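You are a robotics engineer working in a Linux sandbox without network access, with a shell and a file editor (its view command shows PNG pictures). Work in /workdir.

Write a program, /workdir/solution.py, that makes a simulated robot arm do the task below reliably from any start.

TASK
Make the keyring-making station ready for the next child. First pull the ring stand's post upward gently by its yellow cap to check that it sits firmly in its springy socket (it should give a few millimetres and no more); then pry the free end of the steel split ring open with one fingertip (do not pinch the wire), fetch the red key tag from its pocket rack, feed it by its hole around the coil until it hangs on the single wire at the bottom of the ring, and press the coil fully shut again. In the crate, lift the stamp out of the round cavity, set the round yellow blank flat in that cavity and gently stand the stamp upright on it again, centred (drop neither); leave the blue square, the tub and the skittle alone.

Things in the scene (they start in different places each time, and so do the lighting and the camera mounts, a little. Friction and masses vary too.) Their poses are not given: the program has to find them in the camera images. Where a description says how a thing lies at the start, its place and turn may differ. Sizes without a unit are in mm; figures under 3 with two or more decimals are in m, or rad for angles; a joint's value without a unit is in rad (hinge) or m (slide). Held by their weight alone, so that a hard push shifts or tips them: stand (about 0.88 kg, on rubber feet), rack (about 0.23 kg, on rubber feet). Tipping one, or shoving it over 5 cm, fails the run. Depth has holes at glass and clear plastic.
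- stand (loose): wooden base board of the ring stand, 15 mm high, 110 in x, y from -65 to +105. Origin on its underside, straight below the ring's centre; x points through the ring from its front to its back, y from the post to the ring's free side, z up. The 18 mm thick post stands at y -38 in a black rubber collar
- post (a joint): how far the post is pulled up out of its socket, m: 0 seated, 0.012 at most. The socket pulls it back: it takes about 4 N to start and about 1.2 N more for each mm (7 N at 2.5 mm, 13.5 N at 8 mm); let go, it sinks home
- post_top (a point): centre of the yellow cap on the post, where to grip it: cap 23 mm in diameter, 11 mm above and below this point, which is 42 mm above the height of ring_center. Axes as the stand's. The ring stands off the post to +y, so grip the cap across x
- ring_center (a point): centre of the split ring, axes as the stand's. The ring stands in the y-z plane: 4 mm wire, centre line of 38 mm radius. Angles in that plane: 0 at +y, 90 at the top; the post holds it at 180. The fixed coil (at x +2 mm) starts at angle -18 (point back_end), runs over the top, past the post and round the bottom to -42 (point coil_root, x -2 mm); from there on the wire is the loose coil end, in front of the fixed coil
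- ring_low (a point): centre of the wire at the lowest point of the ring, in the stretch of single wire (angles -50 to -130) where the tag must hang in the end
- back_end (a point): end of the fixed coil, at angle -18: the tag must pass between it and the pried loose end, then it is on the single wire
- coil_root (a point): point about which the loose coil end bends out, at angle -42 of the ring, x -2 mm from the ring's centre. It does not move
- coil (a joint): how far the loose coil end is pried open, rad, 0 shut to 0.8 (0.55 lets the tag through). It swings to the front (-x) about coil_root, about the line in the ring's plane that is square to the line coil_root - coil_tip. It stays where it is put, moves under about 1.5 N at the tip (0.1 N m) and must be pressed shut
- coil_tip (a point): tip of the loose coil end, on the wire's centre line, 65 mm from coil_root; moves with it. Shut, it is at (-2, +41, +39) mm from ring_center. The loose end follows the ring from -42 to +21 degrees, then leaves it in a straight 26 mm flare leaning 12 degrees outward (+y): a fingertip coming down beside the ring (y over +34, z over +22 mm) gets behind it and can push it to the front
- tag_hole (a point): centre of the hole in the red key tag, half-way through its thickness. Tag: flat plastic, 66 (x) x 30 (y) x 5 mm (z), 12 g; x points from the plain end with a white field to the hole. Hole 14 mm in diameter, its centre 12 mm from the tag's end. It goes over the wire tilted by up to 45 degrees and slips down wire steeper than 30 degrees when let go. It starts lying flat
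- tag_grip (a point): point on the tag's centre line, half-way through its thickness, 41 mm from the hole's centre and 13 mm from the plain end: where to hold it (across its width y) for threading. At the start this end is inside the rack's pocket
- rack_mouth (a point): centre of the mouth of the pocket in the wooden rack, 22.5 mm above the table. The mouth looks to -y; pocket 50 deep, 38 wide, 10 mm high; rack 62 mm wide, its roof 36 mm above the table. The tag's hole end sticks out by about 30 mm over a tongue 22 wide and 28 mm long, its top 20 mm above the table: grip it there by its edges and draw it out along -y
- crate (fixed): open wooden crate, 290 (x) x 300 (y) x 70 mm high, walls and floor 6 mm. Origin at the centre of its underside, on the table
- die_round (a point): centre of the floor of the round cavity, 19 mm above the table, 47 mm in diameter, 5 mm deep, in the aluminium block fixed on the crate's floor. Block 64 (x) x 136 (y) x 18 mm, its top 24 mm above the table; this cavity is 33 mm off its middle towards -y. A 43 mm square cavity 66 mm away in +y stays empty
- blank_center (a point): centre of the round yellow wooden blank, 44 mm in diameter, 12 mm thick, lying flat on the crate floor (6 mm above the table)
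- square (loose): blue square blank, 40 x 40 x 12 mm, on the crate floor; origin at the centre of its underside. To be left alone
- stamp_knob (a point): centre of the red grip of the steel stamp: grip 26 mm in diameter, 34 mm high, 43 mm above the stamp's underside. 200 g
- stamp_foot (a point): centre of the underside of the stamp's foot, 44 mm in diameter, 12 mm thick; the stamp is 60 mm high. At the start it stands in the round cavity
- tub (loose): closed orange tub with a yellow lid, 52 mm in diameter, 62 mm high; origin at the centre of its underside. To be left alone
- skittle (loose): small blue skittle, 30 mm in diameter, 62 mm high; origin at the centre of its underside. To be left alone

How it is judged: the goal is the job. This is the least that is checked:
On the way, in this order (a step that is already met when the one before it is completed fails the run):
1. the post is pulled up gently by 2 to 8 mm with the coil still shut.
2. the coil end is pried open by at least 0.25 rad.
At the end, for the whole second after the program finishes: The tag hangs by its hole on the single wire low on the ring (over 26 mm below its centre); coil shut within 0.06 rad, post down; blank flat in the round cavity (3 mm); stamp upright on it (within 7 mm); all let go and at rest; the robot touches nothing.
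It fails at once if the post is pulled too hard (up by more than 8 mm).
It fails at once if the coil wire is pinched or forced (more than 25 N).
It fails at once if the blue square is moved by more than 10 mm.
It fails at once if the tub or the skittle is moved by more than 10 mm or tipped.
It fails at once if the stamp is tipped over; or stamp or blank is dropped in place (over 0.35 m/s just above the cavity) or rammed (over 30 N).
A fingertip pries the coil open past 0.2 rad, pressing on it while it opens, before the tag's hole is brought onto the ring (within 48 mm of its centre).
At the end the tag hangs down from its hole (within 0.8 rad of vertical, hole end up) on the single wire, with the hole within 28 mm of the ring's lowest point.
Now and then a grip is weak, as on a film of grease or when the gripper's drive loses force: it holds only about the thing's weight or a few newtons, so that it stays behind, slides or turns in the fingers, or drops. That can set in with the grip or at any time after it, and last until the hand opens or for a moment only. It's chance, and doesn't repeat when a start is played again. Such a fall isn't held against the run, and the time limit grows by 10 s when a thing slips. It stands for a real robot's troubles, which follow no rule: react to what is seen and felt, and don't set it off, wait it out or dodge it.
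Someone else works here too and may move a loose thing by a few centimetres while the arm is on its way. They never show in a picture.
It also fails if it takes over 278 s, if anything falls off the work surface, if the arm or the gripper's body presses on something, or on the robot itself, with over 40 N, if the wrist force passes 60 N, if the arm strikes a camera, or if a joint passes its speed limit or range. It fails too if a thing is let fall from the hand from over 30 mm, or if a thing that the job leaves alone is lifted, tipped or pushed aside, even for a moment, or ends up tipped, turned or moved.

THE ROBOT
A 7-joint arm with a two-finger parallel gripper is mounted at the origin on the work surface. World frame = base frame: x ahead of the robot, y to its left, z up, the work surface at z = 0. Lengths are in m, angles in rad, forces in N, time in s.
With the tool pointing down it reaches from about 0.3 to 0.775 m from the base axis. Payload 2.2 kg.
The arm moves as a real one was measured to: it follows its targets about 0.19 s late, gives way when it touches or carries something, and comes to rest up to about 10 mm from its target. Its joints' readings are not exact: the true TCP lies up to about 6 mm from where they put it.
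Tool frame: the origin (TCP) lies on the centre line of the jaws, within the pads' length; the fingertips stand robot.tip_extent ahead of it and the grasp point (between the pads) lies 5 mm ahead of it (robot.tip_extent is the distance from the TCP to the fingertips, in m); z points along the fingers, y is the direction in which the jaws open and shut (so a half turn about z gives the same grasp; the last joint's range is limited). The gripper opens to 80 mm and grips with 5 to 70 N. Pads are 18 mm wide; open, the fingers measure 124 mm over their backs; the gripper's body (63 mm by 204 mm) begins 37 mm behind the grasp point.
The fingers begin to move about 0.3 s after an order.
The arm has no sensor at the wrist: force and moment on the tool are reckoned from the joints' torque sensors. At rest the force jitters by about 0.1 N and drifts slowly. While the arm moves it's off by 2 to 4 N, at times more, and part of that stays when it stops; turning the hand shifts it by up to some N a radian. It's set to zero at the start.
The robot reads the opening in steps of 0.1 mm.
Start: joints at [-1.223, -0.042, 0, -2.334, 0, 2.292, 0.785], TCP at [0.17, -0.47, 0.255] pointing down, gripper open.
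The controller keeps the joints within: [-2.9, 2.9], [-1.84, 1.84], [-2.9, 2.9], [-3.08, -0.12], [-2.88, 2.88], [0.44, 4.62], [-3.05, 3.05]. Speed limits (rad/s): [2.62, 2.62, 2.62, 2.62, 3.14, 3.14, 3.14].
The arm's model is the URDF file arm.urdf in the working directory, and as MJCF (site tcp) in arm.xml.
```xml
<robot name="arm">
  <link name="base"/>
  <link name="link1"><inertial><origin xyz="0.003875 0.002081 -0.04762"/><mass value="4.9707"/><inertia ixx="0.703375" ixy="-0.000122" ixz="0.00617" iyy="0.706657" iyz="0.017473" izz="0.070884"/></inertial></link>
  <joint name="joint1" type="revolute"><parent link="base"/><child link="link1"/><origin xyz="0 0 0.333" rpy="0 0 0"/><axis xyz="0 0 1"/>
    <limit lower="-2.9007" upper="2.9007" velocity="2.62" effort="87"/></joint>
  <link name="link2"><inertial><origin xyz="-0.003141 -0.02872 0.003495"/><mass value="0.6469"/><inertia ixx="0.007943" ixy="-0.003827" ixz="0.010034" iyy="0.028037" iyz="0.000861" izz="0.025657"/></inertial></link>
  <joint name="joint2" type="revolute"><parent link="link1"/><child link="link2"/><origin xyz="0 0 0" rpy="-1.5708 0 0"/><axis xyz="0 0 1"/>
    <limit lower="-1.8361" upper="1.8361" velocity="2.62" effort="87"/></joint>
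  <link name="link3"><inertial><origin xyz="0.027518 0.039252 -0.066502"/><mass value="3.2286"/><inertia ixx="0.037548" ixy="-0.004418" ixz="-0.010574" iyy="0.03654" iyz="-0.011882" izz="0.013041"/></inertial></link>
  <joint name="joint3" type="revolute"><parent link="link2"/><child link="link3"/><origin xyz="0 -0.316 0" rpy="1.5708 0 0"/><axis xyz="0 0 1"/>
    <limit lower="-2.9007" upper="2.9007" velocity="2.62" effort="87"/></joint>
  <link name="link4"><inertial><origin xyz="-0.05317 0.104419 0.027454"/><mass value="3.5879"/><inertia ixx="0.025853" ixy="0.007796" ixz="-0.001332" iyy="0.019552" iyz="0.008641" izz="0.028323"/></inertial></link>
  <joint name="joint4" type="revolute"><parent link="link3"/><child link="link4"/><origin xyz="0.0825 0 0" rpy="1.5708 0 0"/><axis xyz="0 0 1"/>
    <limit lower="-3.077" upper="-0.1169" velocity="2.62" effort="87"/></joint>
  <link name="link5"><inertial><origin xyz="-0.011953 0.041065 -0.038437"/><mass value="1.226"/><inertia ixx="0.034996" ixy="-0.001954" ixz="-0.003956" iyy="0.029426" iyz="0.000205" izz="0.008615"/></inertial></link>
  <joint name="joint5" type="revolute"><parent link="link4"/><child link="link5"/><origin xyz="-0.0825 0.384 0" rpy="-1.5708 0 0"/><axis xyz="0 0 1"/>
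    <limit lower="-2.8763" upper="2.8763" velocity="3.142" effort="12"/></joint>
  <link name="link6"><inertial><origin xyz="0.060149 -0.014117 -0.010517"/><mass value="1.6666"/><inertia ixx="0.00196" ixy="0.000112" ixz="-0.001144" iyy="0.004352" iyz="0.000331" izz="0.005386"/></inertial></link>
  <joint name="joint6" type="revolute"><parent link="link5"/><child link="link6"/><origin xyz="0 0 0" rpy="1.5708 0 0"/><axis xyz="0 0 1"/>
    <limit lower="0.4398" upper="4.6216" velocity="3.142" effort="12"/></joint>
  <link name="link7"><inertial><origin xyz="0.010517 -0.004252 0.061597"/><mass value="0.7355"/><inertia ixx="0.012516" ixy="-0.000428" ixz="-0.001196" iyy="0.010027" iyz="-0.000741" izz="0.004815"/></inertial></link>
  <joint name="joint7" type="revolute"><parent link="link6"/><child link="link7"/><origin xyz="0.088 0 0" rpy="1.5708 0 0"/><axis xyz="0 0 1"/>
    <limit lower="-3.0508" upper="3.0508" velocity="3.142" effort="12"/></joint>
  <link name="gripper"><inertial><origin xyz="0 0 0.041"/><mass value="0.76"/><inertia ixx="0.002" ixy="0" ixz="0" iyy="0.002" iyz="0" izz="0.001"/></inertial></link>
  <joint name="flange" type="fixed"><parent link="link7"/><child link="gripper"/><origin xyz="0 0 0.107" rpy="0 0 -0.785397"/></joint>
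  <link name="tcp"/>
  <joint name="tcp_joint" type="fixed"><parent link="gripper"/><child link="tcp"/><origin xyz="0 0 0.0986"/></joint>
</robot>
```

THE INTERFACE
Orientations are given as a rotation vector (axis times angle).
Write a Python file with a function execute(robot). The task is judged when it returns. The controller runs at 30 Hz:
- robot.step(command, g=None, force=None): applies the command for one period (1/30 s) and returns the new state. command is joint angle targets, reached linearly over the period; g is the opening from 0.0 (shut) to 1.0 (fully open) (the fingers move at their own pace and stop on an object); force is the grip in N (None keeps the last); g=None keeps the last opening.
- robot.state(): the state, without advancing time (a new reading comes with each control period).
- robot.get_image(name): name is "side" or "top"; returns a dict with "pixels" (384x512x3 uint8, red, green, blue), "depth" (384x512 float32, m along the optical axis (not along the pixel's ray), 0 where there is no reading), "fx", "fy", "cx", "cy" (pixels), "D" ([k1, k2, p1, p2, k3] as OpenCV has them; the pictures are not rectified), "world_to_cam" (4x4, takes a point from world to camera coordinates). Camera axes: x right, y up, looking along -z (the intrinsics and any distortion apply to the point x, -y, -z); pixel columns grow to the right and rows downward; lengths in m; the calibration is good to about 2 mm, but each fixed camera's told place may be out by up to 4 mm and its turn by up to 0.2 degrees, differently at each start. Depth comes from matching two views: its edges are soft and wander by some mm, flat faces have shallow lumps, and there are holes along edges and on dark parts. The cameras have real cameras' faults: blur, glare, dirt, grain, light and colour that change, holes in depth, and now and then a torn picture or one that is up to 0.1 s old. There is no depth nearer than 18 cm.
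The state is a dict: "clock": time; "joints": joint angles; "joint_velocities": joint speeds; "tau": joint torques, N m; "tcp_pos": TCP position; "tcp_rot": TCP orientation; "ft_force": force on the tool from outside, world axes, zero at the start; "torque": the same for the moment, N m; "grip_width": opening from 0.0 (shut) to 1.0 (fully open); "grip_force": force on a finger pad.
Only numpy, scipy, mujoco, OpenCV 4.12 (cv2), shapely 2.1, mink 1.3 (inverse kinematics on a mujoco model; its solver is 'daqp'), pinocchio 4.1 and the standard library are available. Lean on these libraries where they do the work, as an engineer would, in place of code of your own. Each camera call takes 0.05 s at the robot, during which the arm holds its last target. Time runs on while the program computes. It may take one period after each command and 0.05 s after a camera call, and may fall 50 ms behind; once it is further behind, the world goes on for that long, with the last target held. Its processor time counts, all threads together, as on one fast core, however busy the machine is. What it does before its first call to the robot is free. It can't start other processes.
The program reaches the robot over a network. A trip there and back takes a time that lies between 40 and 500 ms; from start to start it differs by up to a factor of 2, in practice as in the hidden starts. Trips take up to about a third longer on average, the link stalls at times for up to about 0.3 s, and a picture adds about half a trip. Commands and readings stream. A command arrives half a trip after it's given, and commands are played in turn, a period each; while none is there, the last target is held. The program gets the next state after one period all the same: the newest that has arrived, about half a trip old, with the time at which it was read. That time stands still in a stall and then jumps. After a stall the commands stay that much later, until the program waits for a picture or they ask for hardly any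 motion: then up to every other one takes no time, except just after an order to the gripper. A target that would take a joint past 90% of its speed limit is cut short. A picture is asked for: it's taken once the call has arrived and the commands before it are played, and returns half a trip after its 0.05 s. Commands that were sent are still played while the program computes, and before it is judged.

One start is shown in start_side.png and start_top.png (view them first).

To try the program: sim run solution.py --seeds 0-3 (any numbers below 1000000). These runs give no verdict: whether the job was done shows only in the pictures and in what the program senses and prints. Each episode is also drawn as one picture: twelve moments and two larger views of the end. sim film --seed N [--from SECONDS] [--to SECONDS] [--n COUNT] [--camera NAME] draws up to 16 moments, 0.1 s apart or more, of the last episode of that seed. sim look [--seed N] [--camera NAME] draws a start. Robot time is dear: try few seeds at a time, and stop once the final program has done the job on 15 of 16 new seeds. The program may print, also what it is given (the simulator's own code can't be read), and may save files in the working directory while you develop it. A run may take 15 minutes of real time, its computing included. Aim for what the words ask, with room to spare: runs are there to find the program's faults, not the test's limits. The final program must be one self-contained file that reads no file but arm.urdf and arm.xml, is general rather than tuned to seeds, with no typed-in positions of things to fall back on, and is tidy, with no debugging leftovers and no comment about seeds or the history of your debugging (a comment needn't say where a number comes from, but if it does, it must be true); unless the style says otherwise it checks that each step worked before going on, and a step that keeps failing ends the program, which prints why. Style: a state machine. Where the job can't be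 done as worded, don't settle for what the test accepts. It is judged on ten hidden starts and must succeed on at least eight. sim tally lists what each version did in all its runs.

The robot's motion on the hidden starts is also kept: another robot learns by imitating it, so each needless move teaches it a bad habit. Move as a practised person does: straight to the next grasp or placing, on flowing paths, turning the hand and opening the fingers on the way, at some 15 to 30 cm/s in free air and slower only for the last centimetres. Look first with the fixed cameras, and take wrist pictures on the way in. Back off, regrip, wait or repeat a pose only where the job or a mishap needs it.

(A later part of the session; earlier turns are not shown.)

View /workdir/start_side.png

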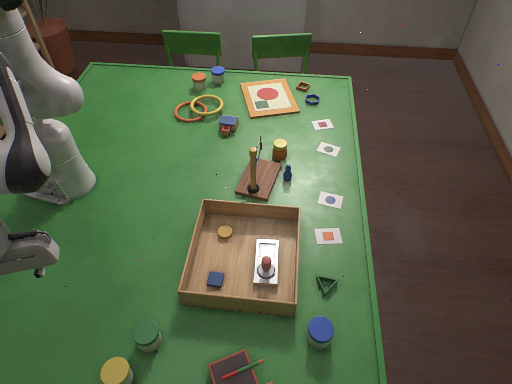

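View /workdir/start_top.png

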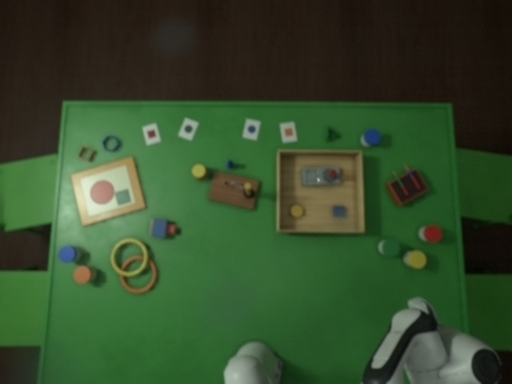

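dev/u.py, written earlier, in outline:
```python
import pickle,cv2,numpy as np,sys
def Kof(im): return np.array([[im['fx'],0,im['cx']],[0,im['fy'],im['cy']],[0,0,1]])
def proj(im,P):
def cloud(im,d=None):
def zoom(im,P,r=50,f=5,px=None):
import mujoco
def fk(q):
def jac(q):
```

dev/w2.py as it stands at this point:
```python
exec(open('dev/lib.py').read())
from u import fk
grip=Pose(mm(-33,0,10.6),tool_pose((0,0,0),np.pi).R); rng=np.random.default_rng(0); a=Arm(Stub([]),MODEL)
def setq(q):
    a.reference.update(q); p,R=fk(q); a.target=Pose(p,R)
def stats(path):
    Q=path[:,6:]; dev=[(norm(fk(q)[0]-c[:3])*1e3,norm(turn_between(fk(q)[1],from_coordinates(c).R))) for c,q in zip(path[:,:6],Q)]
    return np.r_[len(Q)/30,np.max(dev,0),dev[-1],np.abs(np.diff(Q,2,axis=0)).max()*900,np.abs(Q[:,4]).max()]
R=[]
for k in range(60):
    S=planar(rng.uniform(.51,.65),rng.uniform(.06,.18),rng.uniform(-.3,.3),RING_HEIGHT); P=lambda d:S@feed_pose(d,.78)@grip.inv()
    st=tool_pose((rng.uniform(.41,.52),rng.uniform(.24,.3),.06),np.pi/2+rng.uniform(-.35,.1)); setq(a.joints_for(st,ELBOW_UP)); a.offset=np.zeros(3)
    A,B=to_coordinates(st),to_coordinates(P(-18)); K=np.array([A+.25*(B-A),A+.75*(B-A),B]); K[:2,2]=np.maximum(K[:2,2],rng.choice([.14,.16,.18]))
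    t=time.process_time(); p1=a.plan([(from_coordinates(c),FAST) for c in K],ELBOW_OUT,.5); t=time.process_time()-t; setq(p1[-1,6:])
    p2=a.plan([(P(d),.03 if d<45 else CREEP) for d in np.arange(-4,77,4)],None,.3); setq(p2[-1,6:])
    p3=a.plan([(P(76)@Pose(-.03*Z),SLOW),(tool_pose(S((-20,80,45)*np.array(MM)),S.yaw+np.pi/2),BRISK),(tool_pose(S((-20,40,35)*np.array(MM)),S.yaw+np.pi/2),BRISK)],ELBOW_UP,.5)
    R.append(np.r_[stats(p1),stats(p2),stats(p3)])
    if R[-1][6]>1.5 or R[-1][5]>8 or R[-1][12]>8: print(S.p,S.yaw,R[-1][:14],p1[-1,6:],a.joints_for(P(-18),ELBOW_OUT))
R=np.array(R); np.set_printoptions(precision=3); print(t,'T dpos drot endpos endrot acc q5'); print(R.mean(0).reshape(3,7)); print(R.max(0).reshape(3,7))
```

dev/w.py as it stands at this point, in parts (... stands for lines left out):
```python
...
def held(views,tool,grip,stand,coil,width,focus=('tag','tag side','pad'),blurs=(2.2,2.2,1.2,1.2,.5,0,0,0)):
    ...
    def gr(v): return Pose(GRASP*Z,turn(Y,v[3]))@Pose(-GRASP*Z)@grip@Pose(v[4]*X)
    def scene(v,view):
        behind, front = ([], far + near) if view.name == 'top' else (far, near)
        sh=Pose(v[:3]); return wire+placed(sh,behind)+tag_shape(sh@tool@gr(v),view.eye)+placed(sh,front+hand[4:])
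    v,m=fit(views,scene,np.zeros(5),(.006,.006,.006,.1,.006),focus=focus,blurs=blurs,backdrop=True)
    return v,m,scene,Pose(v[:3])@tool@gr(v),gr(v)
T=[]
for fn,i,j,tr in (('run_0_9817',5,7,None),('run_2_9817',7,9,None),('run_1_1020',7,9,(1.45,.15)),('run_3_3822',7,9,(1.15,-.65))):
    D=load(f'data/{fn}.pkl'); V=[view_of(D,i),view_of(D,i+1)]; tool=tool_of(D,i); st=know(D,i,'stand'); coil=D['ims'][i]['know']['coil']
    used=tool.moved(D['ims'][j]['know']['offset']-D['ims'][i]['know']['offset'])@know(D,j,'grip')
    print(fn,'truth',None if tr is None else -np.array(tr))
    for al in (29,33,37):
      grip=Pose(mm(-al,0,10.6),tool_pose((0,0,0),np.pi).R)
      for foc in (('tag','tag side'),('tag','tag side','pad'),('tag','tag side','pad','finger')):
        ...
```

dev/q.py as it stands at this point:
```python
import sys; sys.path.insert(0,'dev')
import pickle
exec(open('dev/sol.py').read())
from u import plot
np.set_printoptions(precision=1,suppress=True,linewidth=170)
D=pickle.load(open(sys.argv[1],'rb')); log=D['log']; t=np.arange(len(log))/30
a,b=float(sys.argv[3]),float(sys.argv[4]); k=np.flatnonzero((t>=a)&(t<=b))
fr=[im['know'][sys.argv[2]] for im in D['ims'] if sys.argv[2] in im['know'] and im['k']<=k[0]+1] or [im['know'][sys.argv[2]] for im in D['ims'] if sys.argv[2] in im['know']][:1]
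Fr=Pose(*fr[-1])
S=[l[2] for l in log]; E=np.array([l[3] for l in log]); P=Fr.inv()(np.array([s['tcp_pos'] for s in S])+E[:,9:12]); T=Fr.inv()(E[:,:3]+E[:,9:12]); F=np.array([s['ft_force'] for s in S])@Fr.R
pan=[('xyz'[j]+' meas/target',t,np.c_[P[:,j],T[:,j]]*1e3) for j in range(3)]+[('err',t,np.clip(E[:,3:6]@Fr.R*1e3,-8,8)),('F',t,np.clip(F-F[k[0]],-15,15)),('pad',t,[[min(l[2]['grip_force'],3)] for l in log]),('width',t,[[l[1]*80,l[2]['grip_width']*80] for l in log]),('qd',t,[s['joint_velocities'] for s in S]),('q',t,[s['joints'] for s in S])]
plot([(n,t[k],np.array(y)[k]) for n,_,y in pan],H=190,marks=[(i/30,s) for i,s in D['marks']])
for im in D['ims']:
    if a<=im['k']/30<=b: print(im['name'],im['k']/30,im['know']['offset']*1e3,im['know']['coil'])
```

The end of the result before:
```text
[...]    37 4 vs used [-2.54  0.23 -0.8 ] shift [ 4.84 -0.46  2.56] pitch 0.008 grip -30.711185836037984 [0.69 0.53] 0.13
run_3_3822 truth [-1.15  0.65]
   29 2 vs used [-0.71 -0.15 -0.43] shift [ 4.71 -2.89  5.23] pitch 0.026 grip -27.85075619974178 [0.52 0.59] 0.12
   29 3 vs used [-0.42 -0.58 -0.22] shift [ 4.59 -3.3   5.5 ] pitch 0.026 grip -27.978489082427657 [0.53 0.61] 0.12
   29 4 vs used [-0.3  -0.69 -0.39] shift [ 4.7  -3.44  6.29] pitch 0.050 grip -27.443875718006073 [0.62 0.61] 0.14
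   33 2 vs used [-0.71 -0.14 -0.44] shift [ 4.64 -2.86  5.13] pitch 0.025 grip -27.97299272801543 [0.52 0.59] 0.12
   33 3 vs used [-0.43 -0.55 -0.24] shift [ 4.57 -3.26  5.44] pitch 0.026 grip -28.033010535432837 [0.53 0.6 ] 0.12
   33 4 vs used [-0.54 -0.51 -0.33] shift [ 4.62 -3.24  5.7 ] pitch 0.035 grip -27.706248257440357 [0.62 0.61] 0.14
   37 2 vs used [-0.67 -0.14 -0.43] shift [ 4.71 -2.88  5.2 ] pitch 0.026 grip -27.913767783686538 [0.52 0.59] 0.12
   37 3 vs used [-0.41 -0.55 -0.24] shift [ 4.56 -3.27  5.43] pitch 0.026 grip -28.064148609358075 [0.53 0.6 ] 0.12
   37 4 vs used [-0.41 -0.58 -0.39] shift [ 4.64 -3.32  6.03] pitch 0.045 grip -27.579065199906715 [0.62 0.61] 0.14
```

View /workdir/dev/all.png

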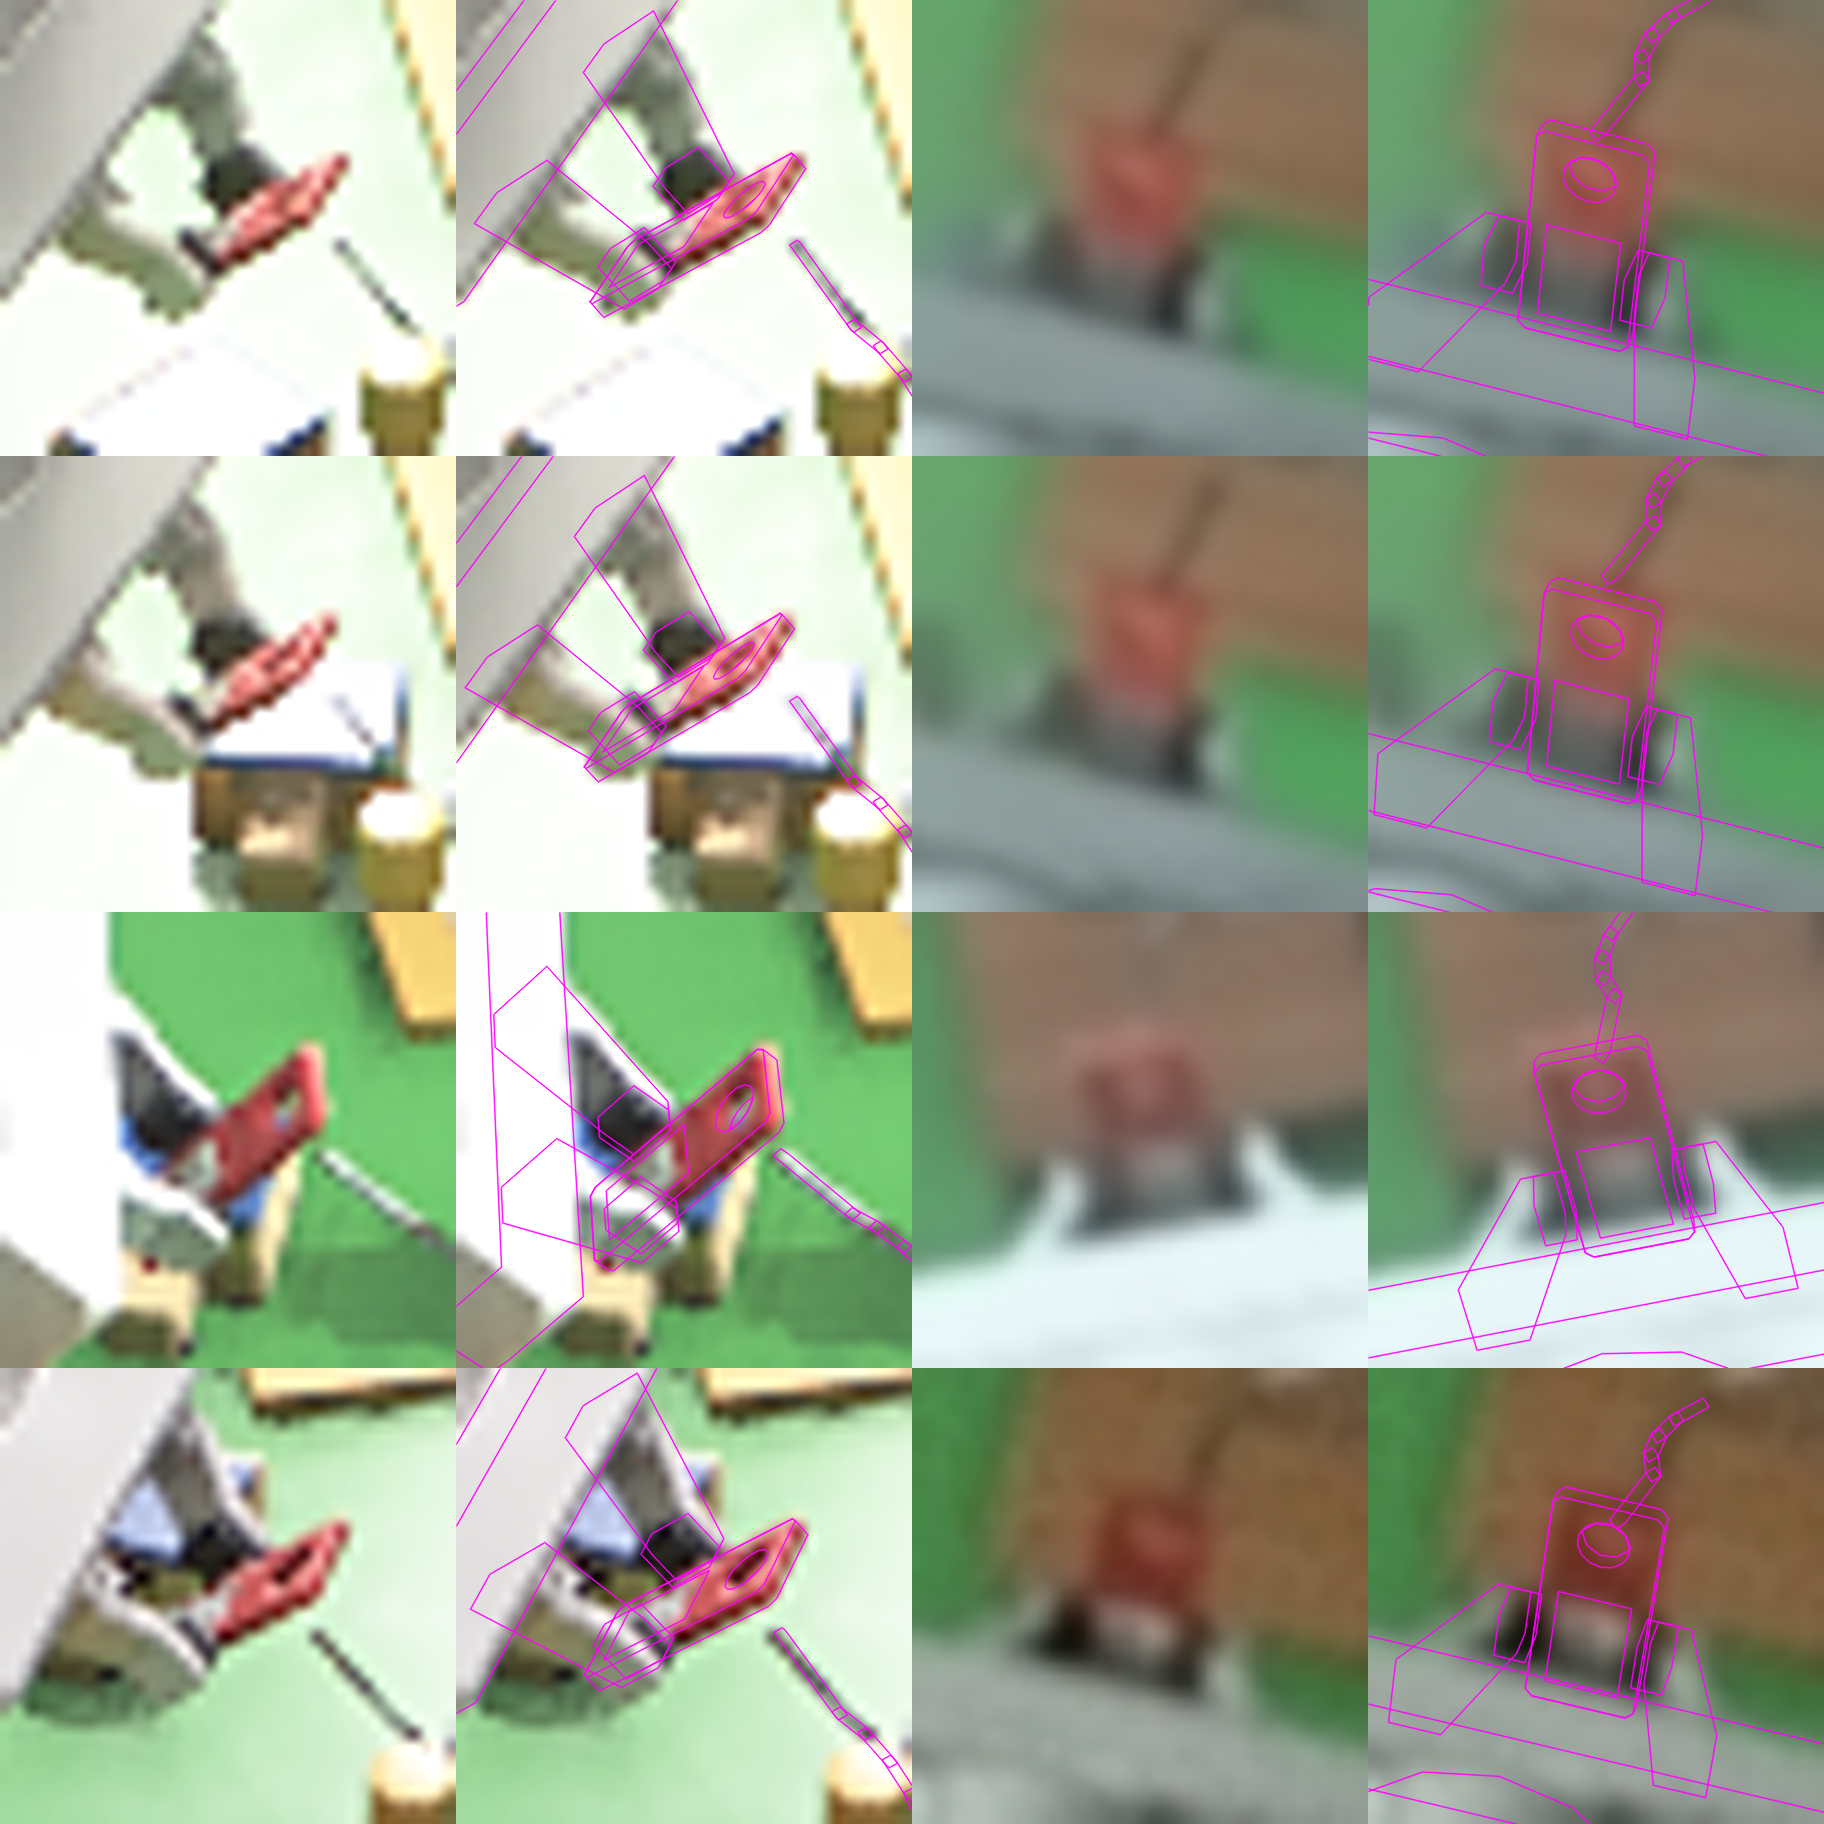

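```bash
cd /workdir; export OMP_NUM_THREADS=1 OPENBLAS_NUM_THREADS=1; sed -i "s/('pad',t,\[\[min(l\[2\]\['grip_force'\],3)\] for l in log\])/('pad',t,[[min(l[2]['grip_force'],3),l[2]['grip_force']\/20] for l in log])/; s/,('q',t,\[s\['joints'\] for s in S\])//" dev/q.py; python dev/q.py data/run_2_9817.pkl die 66 90; cp dev/all.png dev/all2.png;  python dev/q.py data/run_3_3822.pkl die 55 90; cp dev/all.png dev/all3.png; python - <<'E'
exec(open('dev/lib.py').read())
T=[]
for f in ('run_2_9817','run_1_1020','run_3_3822'):
    D=load(f'data/{f}.pkl')
    for i in (14,15,16,17,18): T.append(overlay(view_of(D,i,'crate'),[],know(D,3,'crate').p,48,3.9))
sheet(T,5)
E
```

View /workdir/dev/all2.png

View /workdir/dev/all3.png

View /workdir/dev/all.png

```text
side 66.4 [ 0.9  4.2 -2.7] -0.011698972405642416
top 66.4 [ 0.9  4.2 -2.7] -0.011698972405642416
side 79.6 [ 0.9  4.2 -2.7] -0.011698972405642416
side 89.26666666666667 [ 1.5  3.9 -2.7] -0.011698972405642416
side 89.26666666666667 [ 1.5  3.9 -2.7] -0.011698972405642416
top 89.26666666666667 [ 1.5  3.9 -2.7] -0.011698972405642416
side 55.46666666666667 [ 1.   6.  -2.7] -0.0011221817232412003
side 65.46666666666667 [ 1.2  4.2 -2.7] -0.0011221817232412003
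top 65.46666666666667 [ 1.2  4.2 -2.7] -0.0011221817232412003
side 77.46666666666667 [ 1.2  4.2 -2.7] -0.0011221817232412003
side 87.43333333333334 [ 2.4  4.4 -2.7] -0.0011221817232412003
side 87.43333333333334 [ 2.4  4.4 -2.7] -0.0011221817232412003
top 87.43333333333334 [ 2.4  4.4 -2.7] -0.0011221817232412003
```

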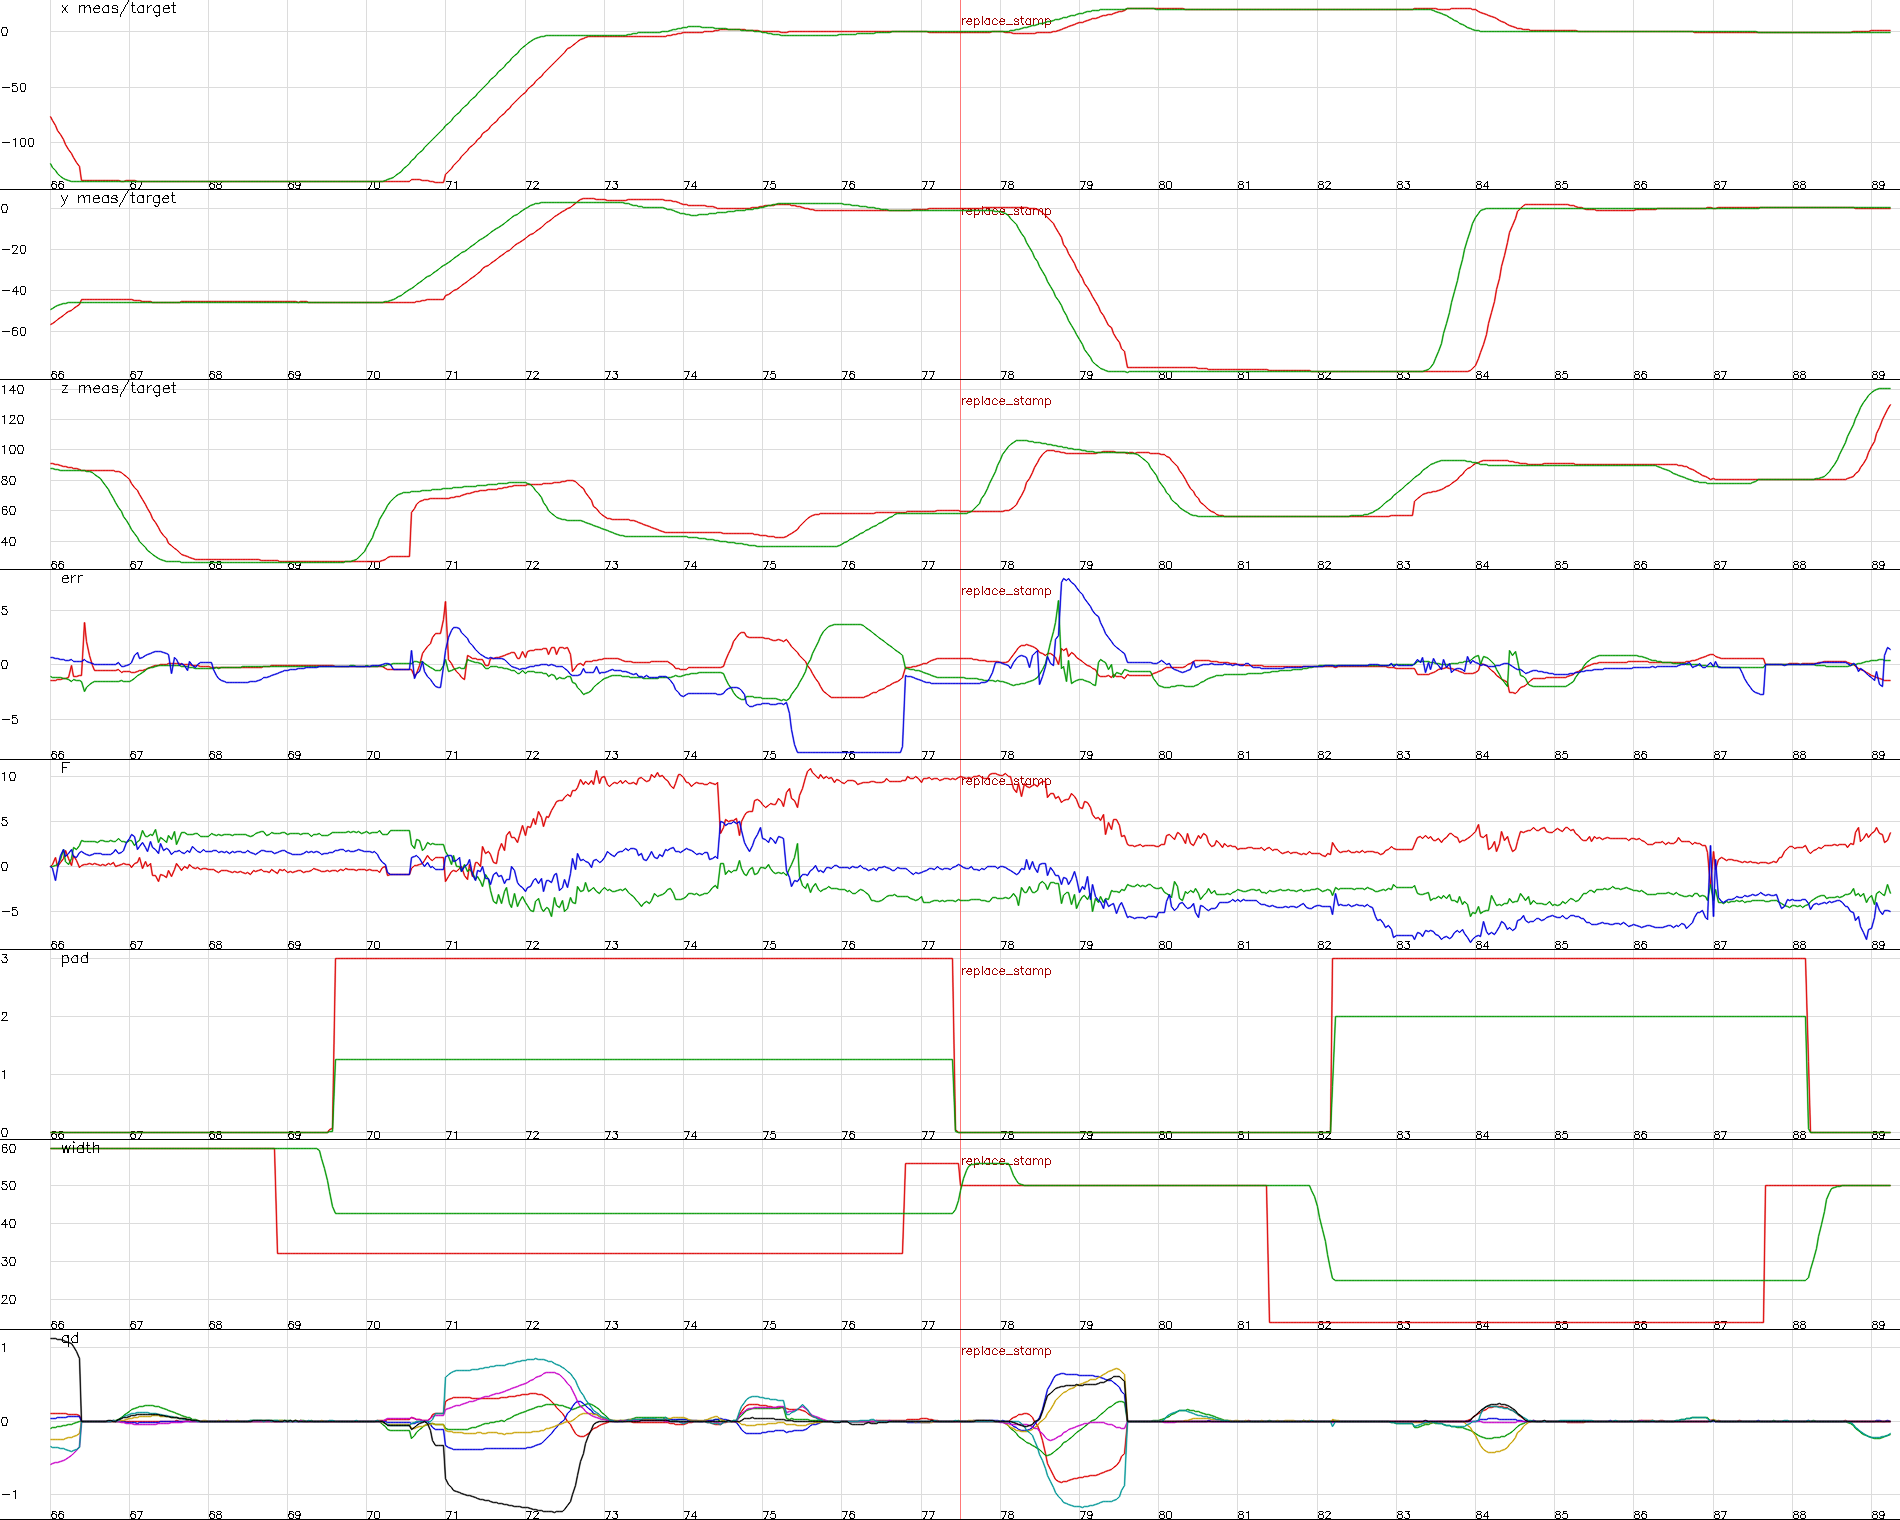

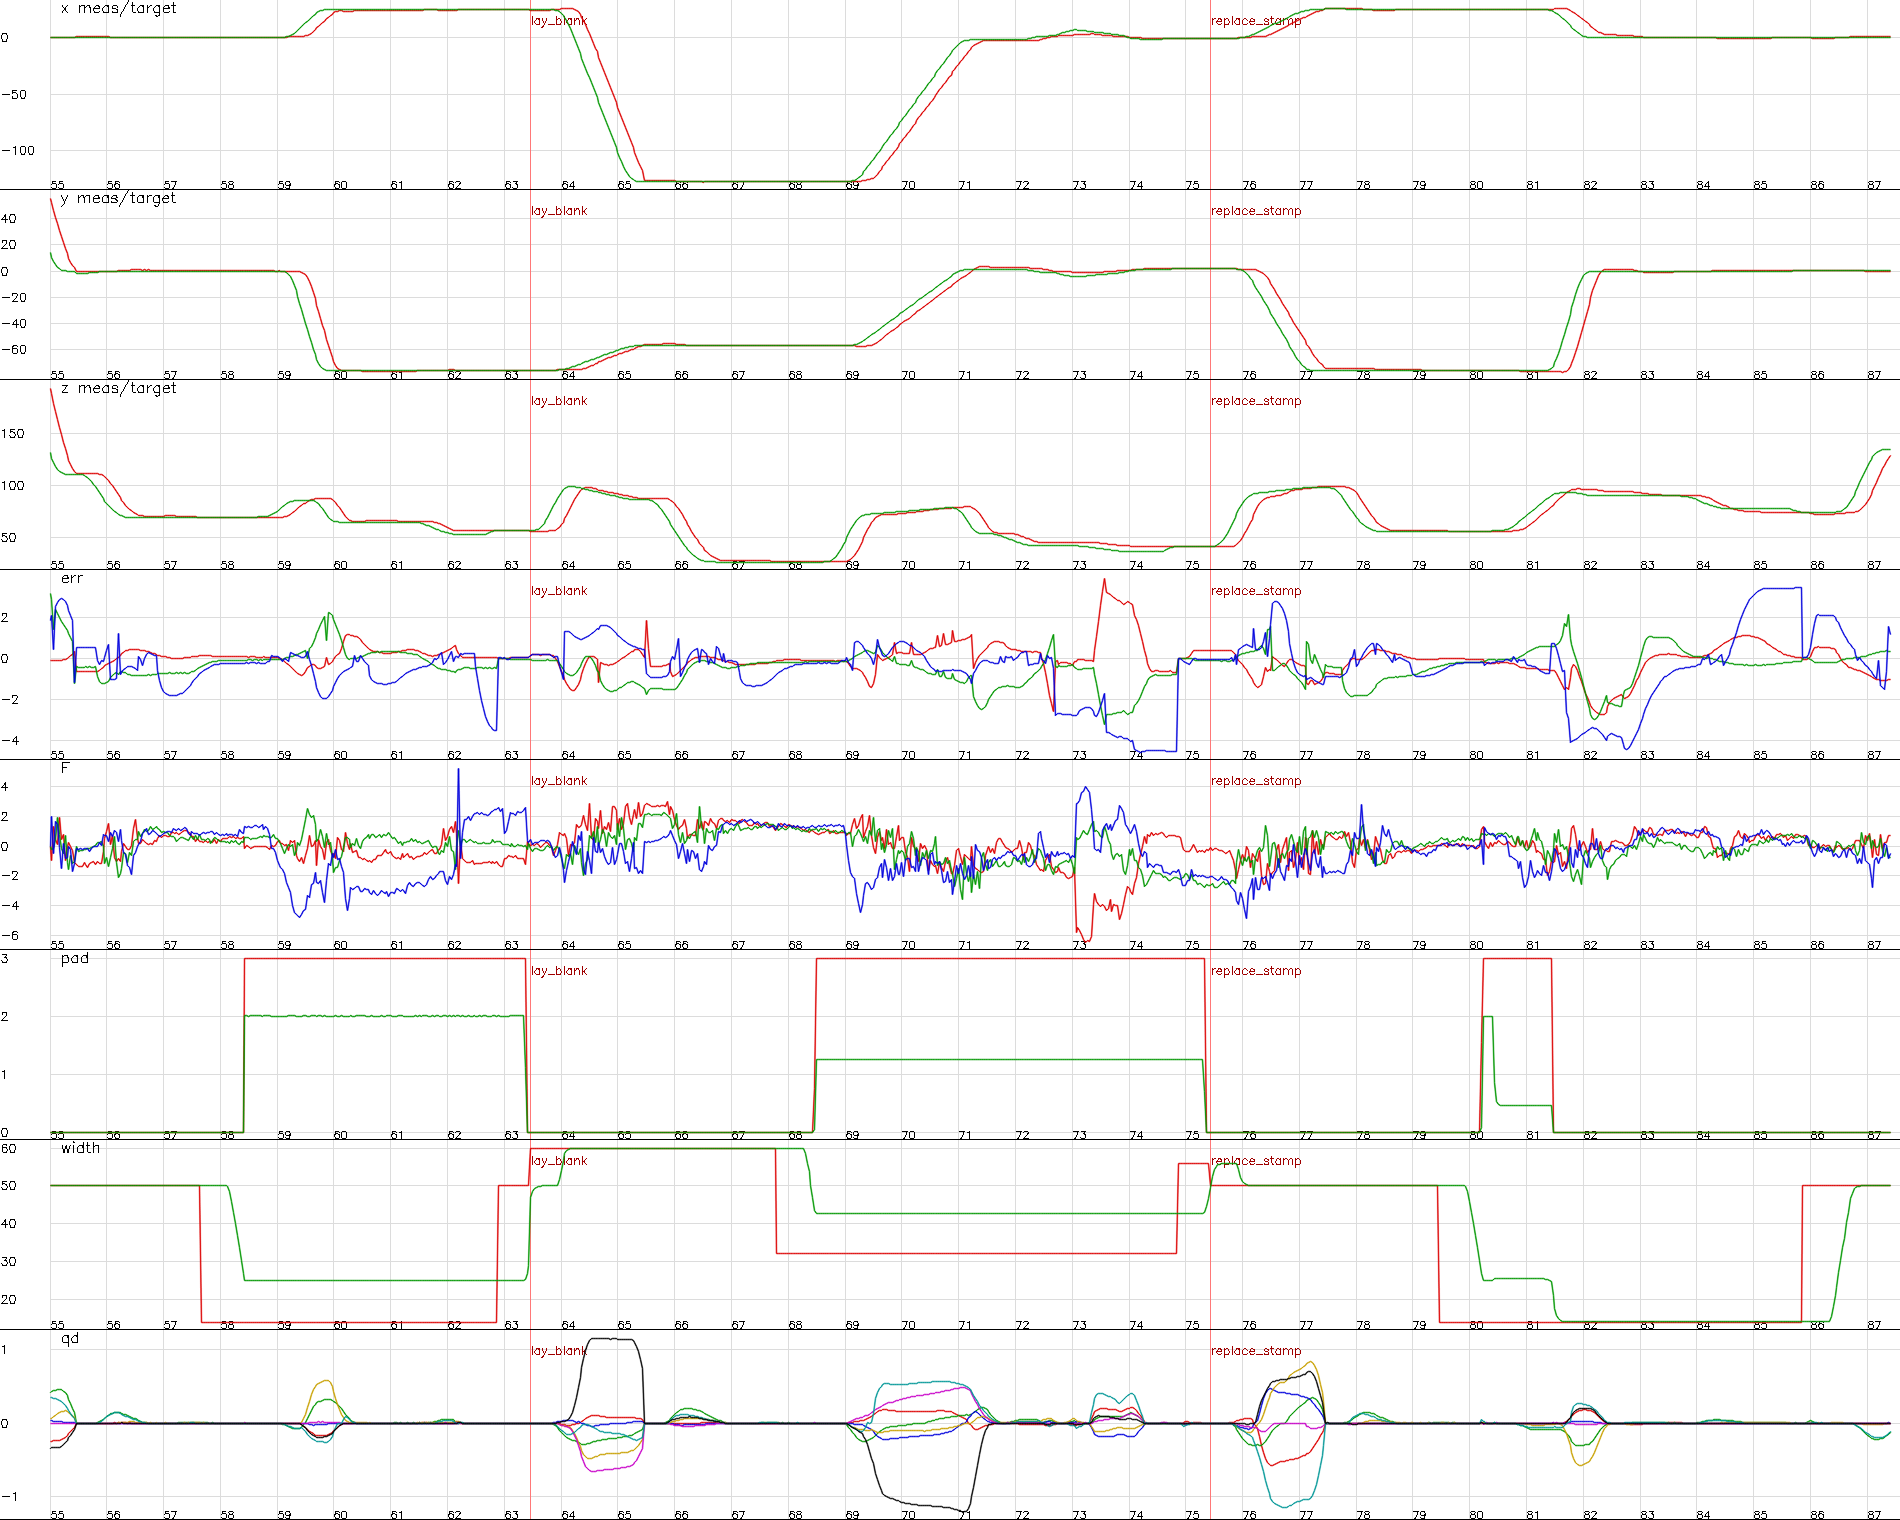

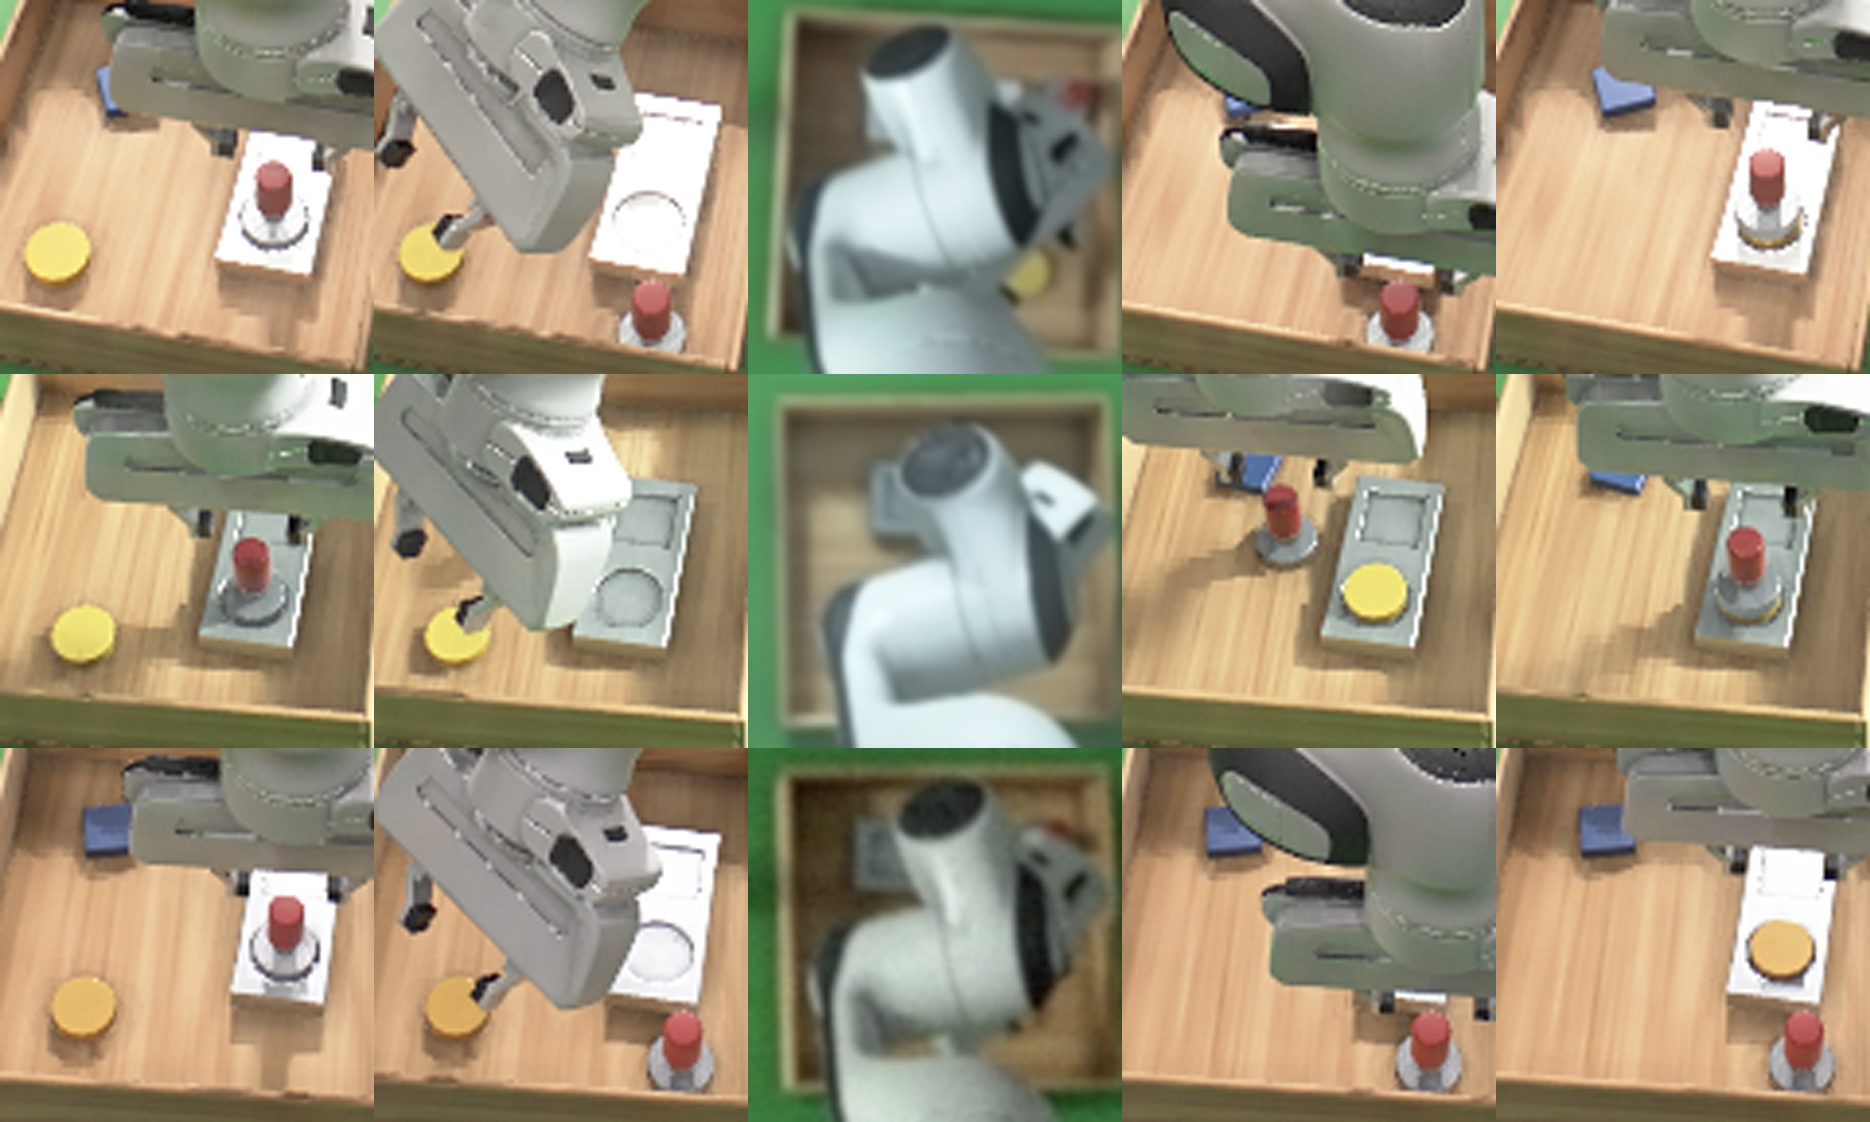

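```bash
cd /workdir; export OMP_NUM_THREADS=1 OPENBLAS_NUM_THREADS=1; python - <<'E'
exec(open('dev/lib.py').read())
from u import fk,jac
np.set_printoptions(precision=3)
D=load('data/run_2_9817.pkl'); L=D['log']
for i in range(int(74*30),int(77.2*30),3):
    c,g,s,e=L[i]; print(round(i/30,1),round(s['clock'],2),'cmd',c,'q',s['joints'],'z tgt %.1f cmd %.1f meas %.1f'%(e[2]*1e3,fk(c)[0][2]*1e3,s['tcp_pos'][2]*1e3),'roterr',e[6:9])
print(np.linalg.svd(jac(s['joints']))[1])
E
```

```text
74.0 82.61 cmd [ 0.07   0.799 -0.442 -2.109 -0.023  3.371 -1.776] q [ 0.106  0.773 -0.461 -2.159  0.001  3.4   -1.765] z tgt 45.5 cmd 40.7 meas 48.2 roterr [-0.002  0.005  0.001]
74.1 82.7 cmd [ 0.116  0.828 -0.477 -2.119  0.017  3.426 -1.758] q [ 0.103  0.774 -0.46  -2.157 -0.     3.399 -1.765] z tgt 45.2 cmd 39.6 meas 48.1 roterr [-0.003  0.005  0.002]
74.2 82.8 cmd [ 0.157  0.842 -0.508 -2.142  0.044  3.473 -1.743] q [ 0.103  0.774 -0.459 -2.156 -0.     3.399 -1.765] z tgt 44.6 cmd 40.9 meas 48.1 roterr [-0.003  0.005  0.002]
74.3 82.9 cmd [ 0.173  0.853 -0.522 -2.15   0.06   3.502 -1.741] q [ 0.102  0.774 -0.459 -2.155 -0.001  3.399 -1.766] z tgt 43.9 cmd 41.6 meas 48.1 roterr [-0.003  0.005  0.002]
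74.4 83.0 cmd [ 0.193  0.871 -0.537 -2.154  0.078  3.531 -1.737] q [ 0.099  0.775 -0.458 -2.151 -0.002  3.396 -1.766] z tgt 43.2 cmd 40.9 meas 48.2 roterr [-0.003  0.005  0.002]
74.5 83.1 cmd [ 0.212  0.889 -0.55  -2.157  0.096  3.559 -1.733] q [ 0.095  0.776 -0.455 -2.147 -0.004  3.393 -1.766] z tgt 42.5 cmd 40.3 meas 47.8 roterr [-0.003  0.004  0.002]
74.6 83.2 cmd [ 0.23   0.908 -0.562 -2.159  0.116  3.588 -1.729] q [ 0.094  0.776 -0.454 -2.147 -0.004  3.392 -1.766] z tgt 41.7 cmd 39.7 meas 47.5 roterr [-0.004  0.003  0.002]
74.7 83.31 cmd [ 0.248  0.927 -0.574 -2.161  0.137  3.616 -1.726] q [ 0.096  0.778 -0.456 -2.147 -0.003  3.395 -1.766] z tgt 41.0 cmd 39.1 meas 47.6 roterr [-0.007 -0.     0.002]
74.8 83.4 cmd [ 0.267  0.949 -0.586 -2.162  0.16   3.645 -1.723] q [ 0.112  0.786 -0.468 -2.151  0.008  3.415 -1.764] z tgt 40.3 cmd 38.6 meas 48.0 roterr [-0.02  -0.014  0.001]
74.9 83.5 cmd [ 0.283  0.965 -0.596 -2.166  0.183  3.672 -1.721] q [ 0.134  0.803 -0.486 -2.157  0.025  3.447 -1.76 ] z tgt 39.6 cmd 39.4 meas 47.1 roterr [-0.02  -0.014  0.002]
75.0 83.6 cmd [ 0.287  0.955 -0.596 -2.178  0.188  3.679 -1.726] q [ 0.156  0.821 -0.502 -2.161  0.043  3.48  -1.756] z tgt 39.2 cmd 42.2 meas 46.3 roterr [-0.019 -0.012  0.001]
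75.1 83.7 cmd [ 0.291  0.955 -0.596 -2.184  0.189  3.681 -1.725] q [ 0.176  0.838 -0.517 -2.165  0.062  3.511 -1.752] z tgt 39.1 cmd 41.1 meas 45.7 roterr [-0.018 -0.011  0.001]
75.2 83.81 cmd [ 0.288  0.94  -0.592 -2.19   0.188  3.666 -1.739] q [ 0.197  0.857 -0.532 -2.168  0.082  3.543 -1.749] z tgt 39.1 cmd 43.1 meas 45.1 roterr [-0.013 -0.005  0.001]
75.3 83.9 cmd [ 0.279  0.92  -0.585 -2.191  0.174  3.63  -1.753] q [ 0.213  0.87  -0.544 -2.17   0.099  3.564 -1.747] z tgt 39.1 cmd 42.6 meas 45.5 roterr [-0.007  0.001  0.001]
75.4 84.0 cmd [ 0.278  0.919 -0.584 -2.191  0.169  3.63  -1.753] q [ 0.229  0.873 -0.557 -2.175  0.113  3.574 -1.746] z tgt 39.1 cmd 42.5 meas 49.2 roterr [-0.011 -0.005  0.004]
75.5 84.1 cmd [ 0.278  0.919 -0.584 -2.191  0.169  3.63  -1.753] q [ 0.245  0.876 -0.571 -2.18   0.13   3.592 -1.746] z tgt 39.1 cmd 42.5 meas 53.9 roterr [-0.014 -0.007  0.007]
75.6 84.21 cmd [ 0.278  0.919 -0.584 -2.191  0.169  3.63  -1.753] q [ 0.258  0.878 -0.581 -2.186  0.147  3.61  -1.746] z tgt 39.1 cmd 42.5 meas 58.8 roterr [-0.014  0.     0.011]
75.7 84.31 cmd [ 0.284  0.929 -0.593 -2.19   0.161  3.643 -1.75 ] q [ 0.263  0.879 -0.586 -2.188  0.154  3.616 -1.746] z tgt 39.1 cmd 42.2 meas 60.4 roterr [-0.012  0.006  0.014]
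75.8 84.41 cmd [ 0.277  0.943 -0.592 -2.187  0.151  3.679 -1.746] q [ 0.264  0.879 -0.587 -2.189  0.156  3.616 -1.746] z tgt 39.1 cmd 41.7 meas 60.7 roterr [-0.01   0.008  0.016]
75.9 84.5 cmd [ 0.266  0.94  -0.586 -2.186  0.146  3.681 -1.751] q [ 0.264  0.879 -0.587 -2.189  0.156  3.616 -1.747] z tgt 39.1 cmd 41.6 meas 60.7 roterr [-0.01   0.008  0.016]
76.0 84.6 cmd [ 0.283  0.929 -0.595 -2.197  0.161  3.676 -1.758] q [ 0.264  0.879 -0.587 -2.189  0.156  3.617 -1.748] z tgt 40.6 cmd 46.7 meas 60.7 roterr [-0.009  0.007  0.015]
76.1 84.7 cmd [ 0.286  0.908 -0.596 -2.206  0.146  3.641 -1.757] q [ 0.264  0.879 -0.587 -2.189  0.156  3.616 -1.749] z tgt 43.5 cmd 47.7 meas 60.7 roterr [-0.009  0.007  0.015]
76.2 84.8 cmd [ 0.288  0.9   -0.598 -2.208  0.145  3.628 -1.759] q [ 0.264  0.879 -0.587 -2.189  0.156  3.617 -1.754] z tgt 46.4 cmd 49.1 meas 60.7 roterr [-0.007  0.005  0.012]
76.3 84.9 cmd [ 0.289  0.894 -0.6   -2.211  0.143  3.626 -1.761] q [ 0.264  0.879 -0.587 -2.189  0.156  3.617 -1.758] z tgt 49.3 cmd 51.4 meas 60.9 roterr [-0.005  0.003  0.009]
76.4 85.0 cmd [ 0.289  0.887 -0.602 -2.213  0.14   3.624 -1.763] q [ 0.264  0.879 -0.587 -2.189  0.156  3.619 -1.76 ] z tgt 52.3 cmd 53.9 meas 61.1 roterr [-0.003  0.003  0.007]
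76.5 85.1 cmd [ 0.29   0.88  -0.604 -2.217  0.138  3.62  -1.765] q [ 0.265  0.879 -0.588 -2.189  0.156  3.619 -1.762] z tgt 55.2 cmd 56.6 meas 61.3 roterr [-0.001  0.003  0.005]
76.6 85.19 cmd [ 0.292  0.873 -0.607 -2.22   0.137  3.617 -1.767] q [ 0.266  0.879 -0.588 -2.189  0.156  3.619 -1.763] z tgt 58.1 cmd 59.3 meas 61.4 roterr [0.    0.002 0.003]
76.7 85.31 cmd [ 0.293  0.881 -0.608 -2.216  0.138  3.619 -1.765] q [ 0.267  0.879 -0.589 -2.19   0.156  3.619 -1.765] z tgt 60.5 cmd 57.3 meas 61.6 roterr [0.001 0.001 0.002]
76.8 85.4 cmd [ 0.29   0.88  -0.606 -2.217  0.138  3.628 -1.766] q [ 0.268  0.879 -0.59  -2.19   0.156  3.619 -1.765] z tgt 60.7 cmd 58.5 meas 61.8 roterr [0.002 0.001 0.002]
76.9 85.5 cmd [ 0.279  0.881 -0.598 -2.214  0.136  3.637 -1.766] q [ 0.27   0.879 -0.592 -2.191  0.156  3.619 -1.765] z tgt 60.7 cmd 58.0 meas 62.0 roterr [0.003 0.    0.001]
77.0 85.6 cmd [ 0.263  0.876 -0.583 -2.208  0.134  3.634 -1.769] q [ 0.273  0.879 -0.594 -2.192  0.156  3.619 -1.765] z tgt 60.7 cmd 57.1 meas 62.2 roterr [ 0.005 -0.     0.   ]
77.1 85.7 cmd [ 0.26   0.877 -0.581 -2.202  0.132  3.626 -1.761] q [ 0.276  0.879 -0.596 -2.194  0.156  3.619 -1.765] z tgt 60.7 cmd 56.3 meas 62.5 roterr [ 0.006 -0.001 -0.001]
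[1.908 1.876 1.114 0.306 0.221 0.202]
```

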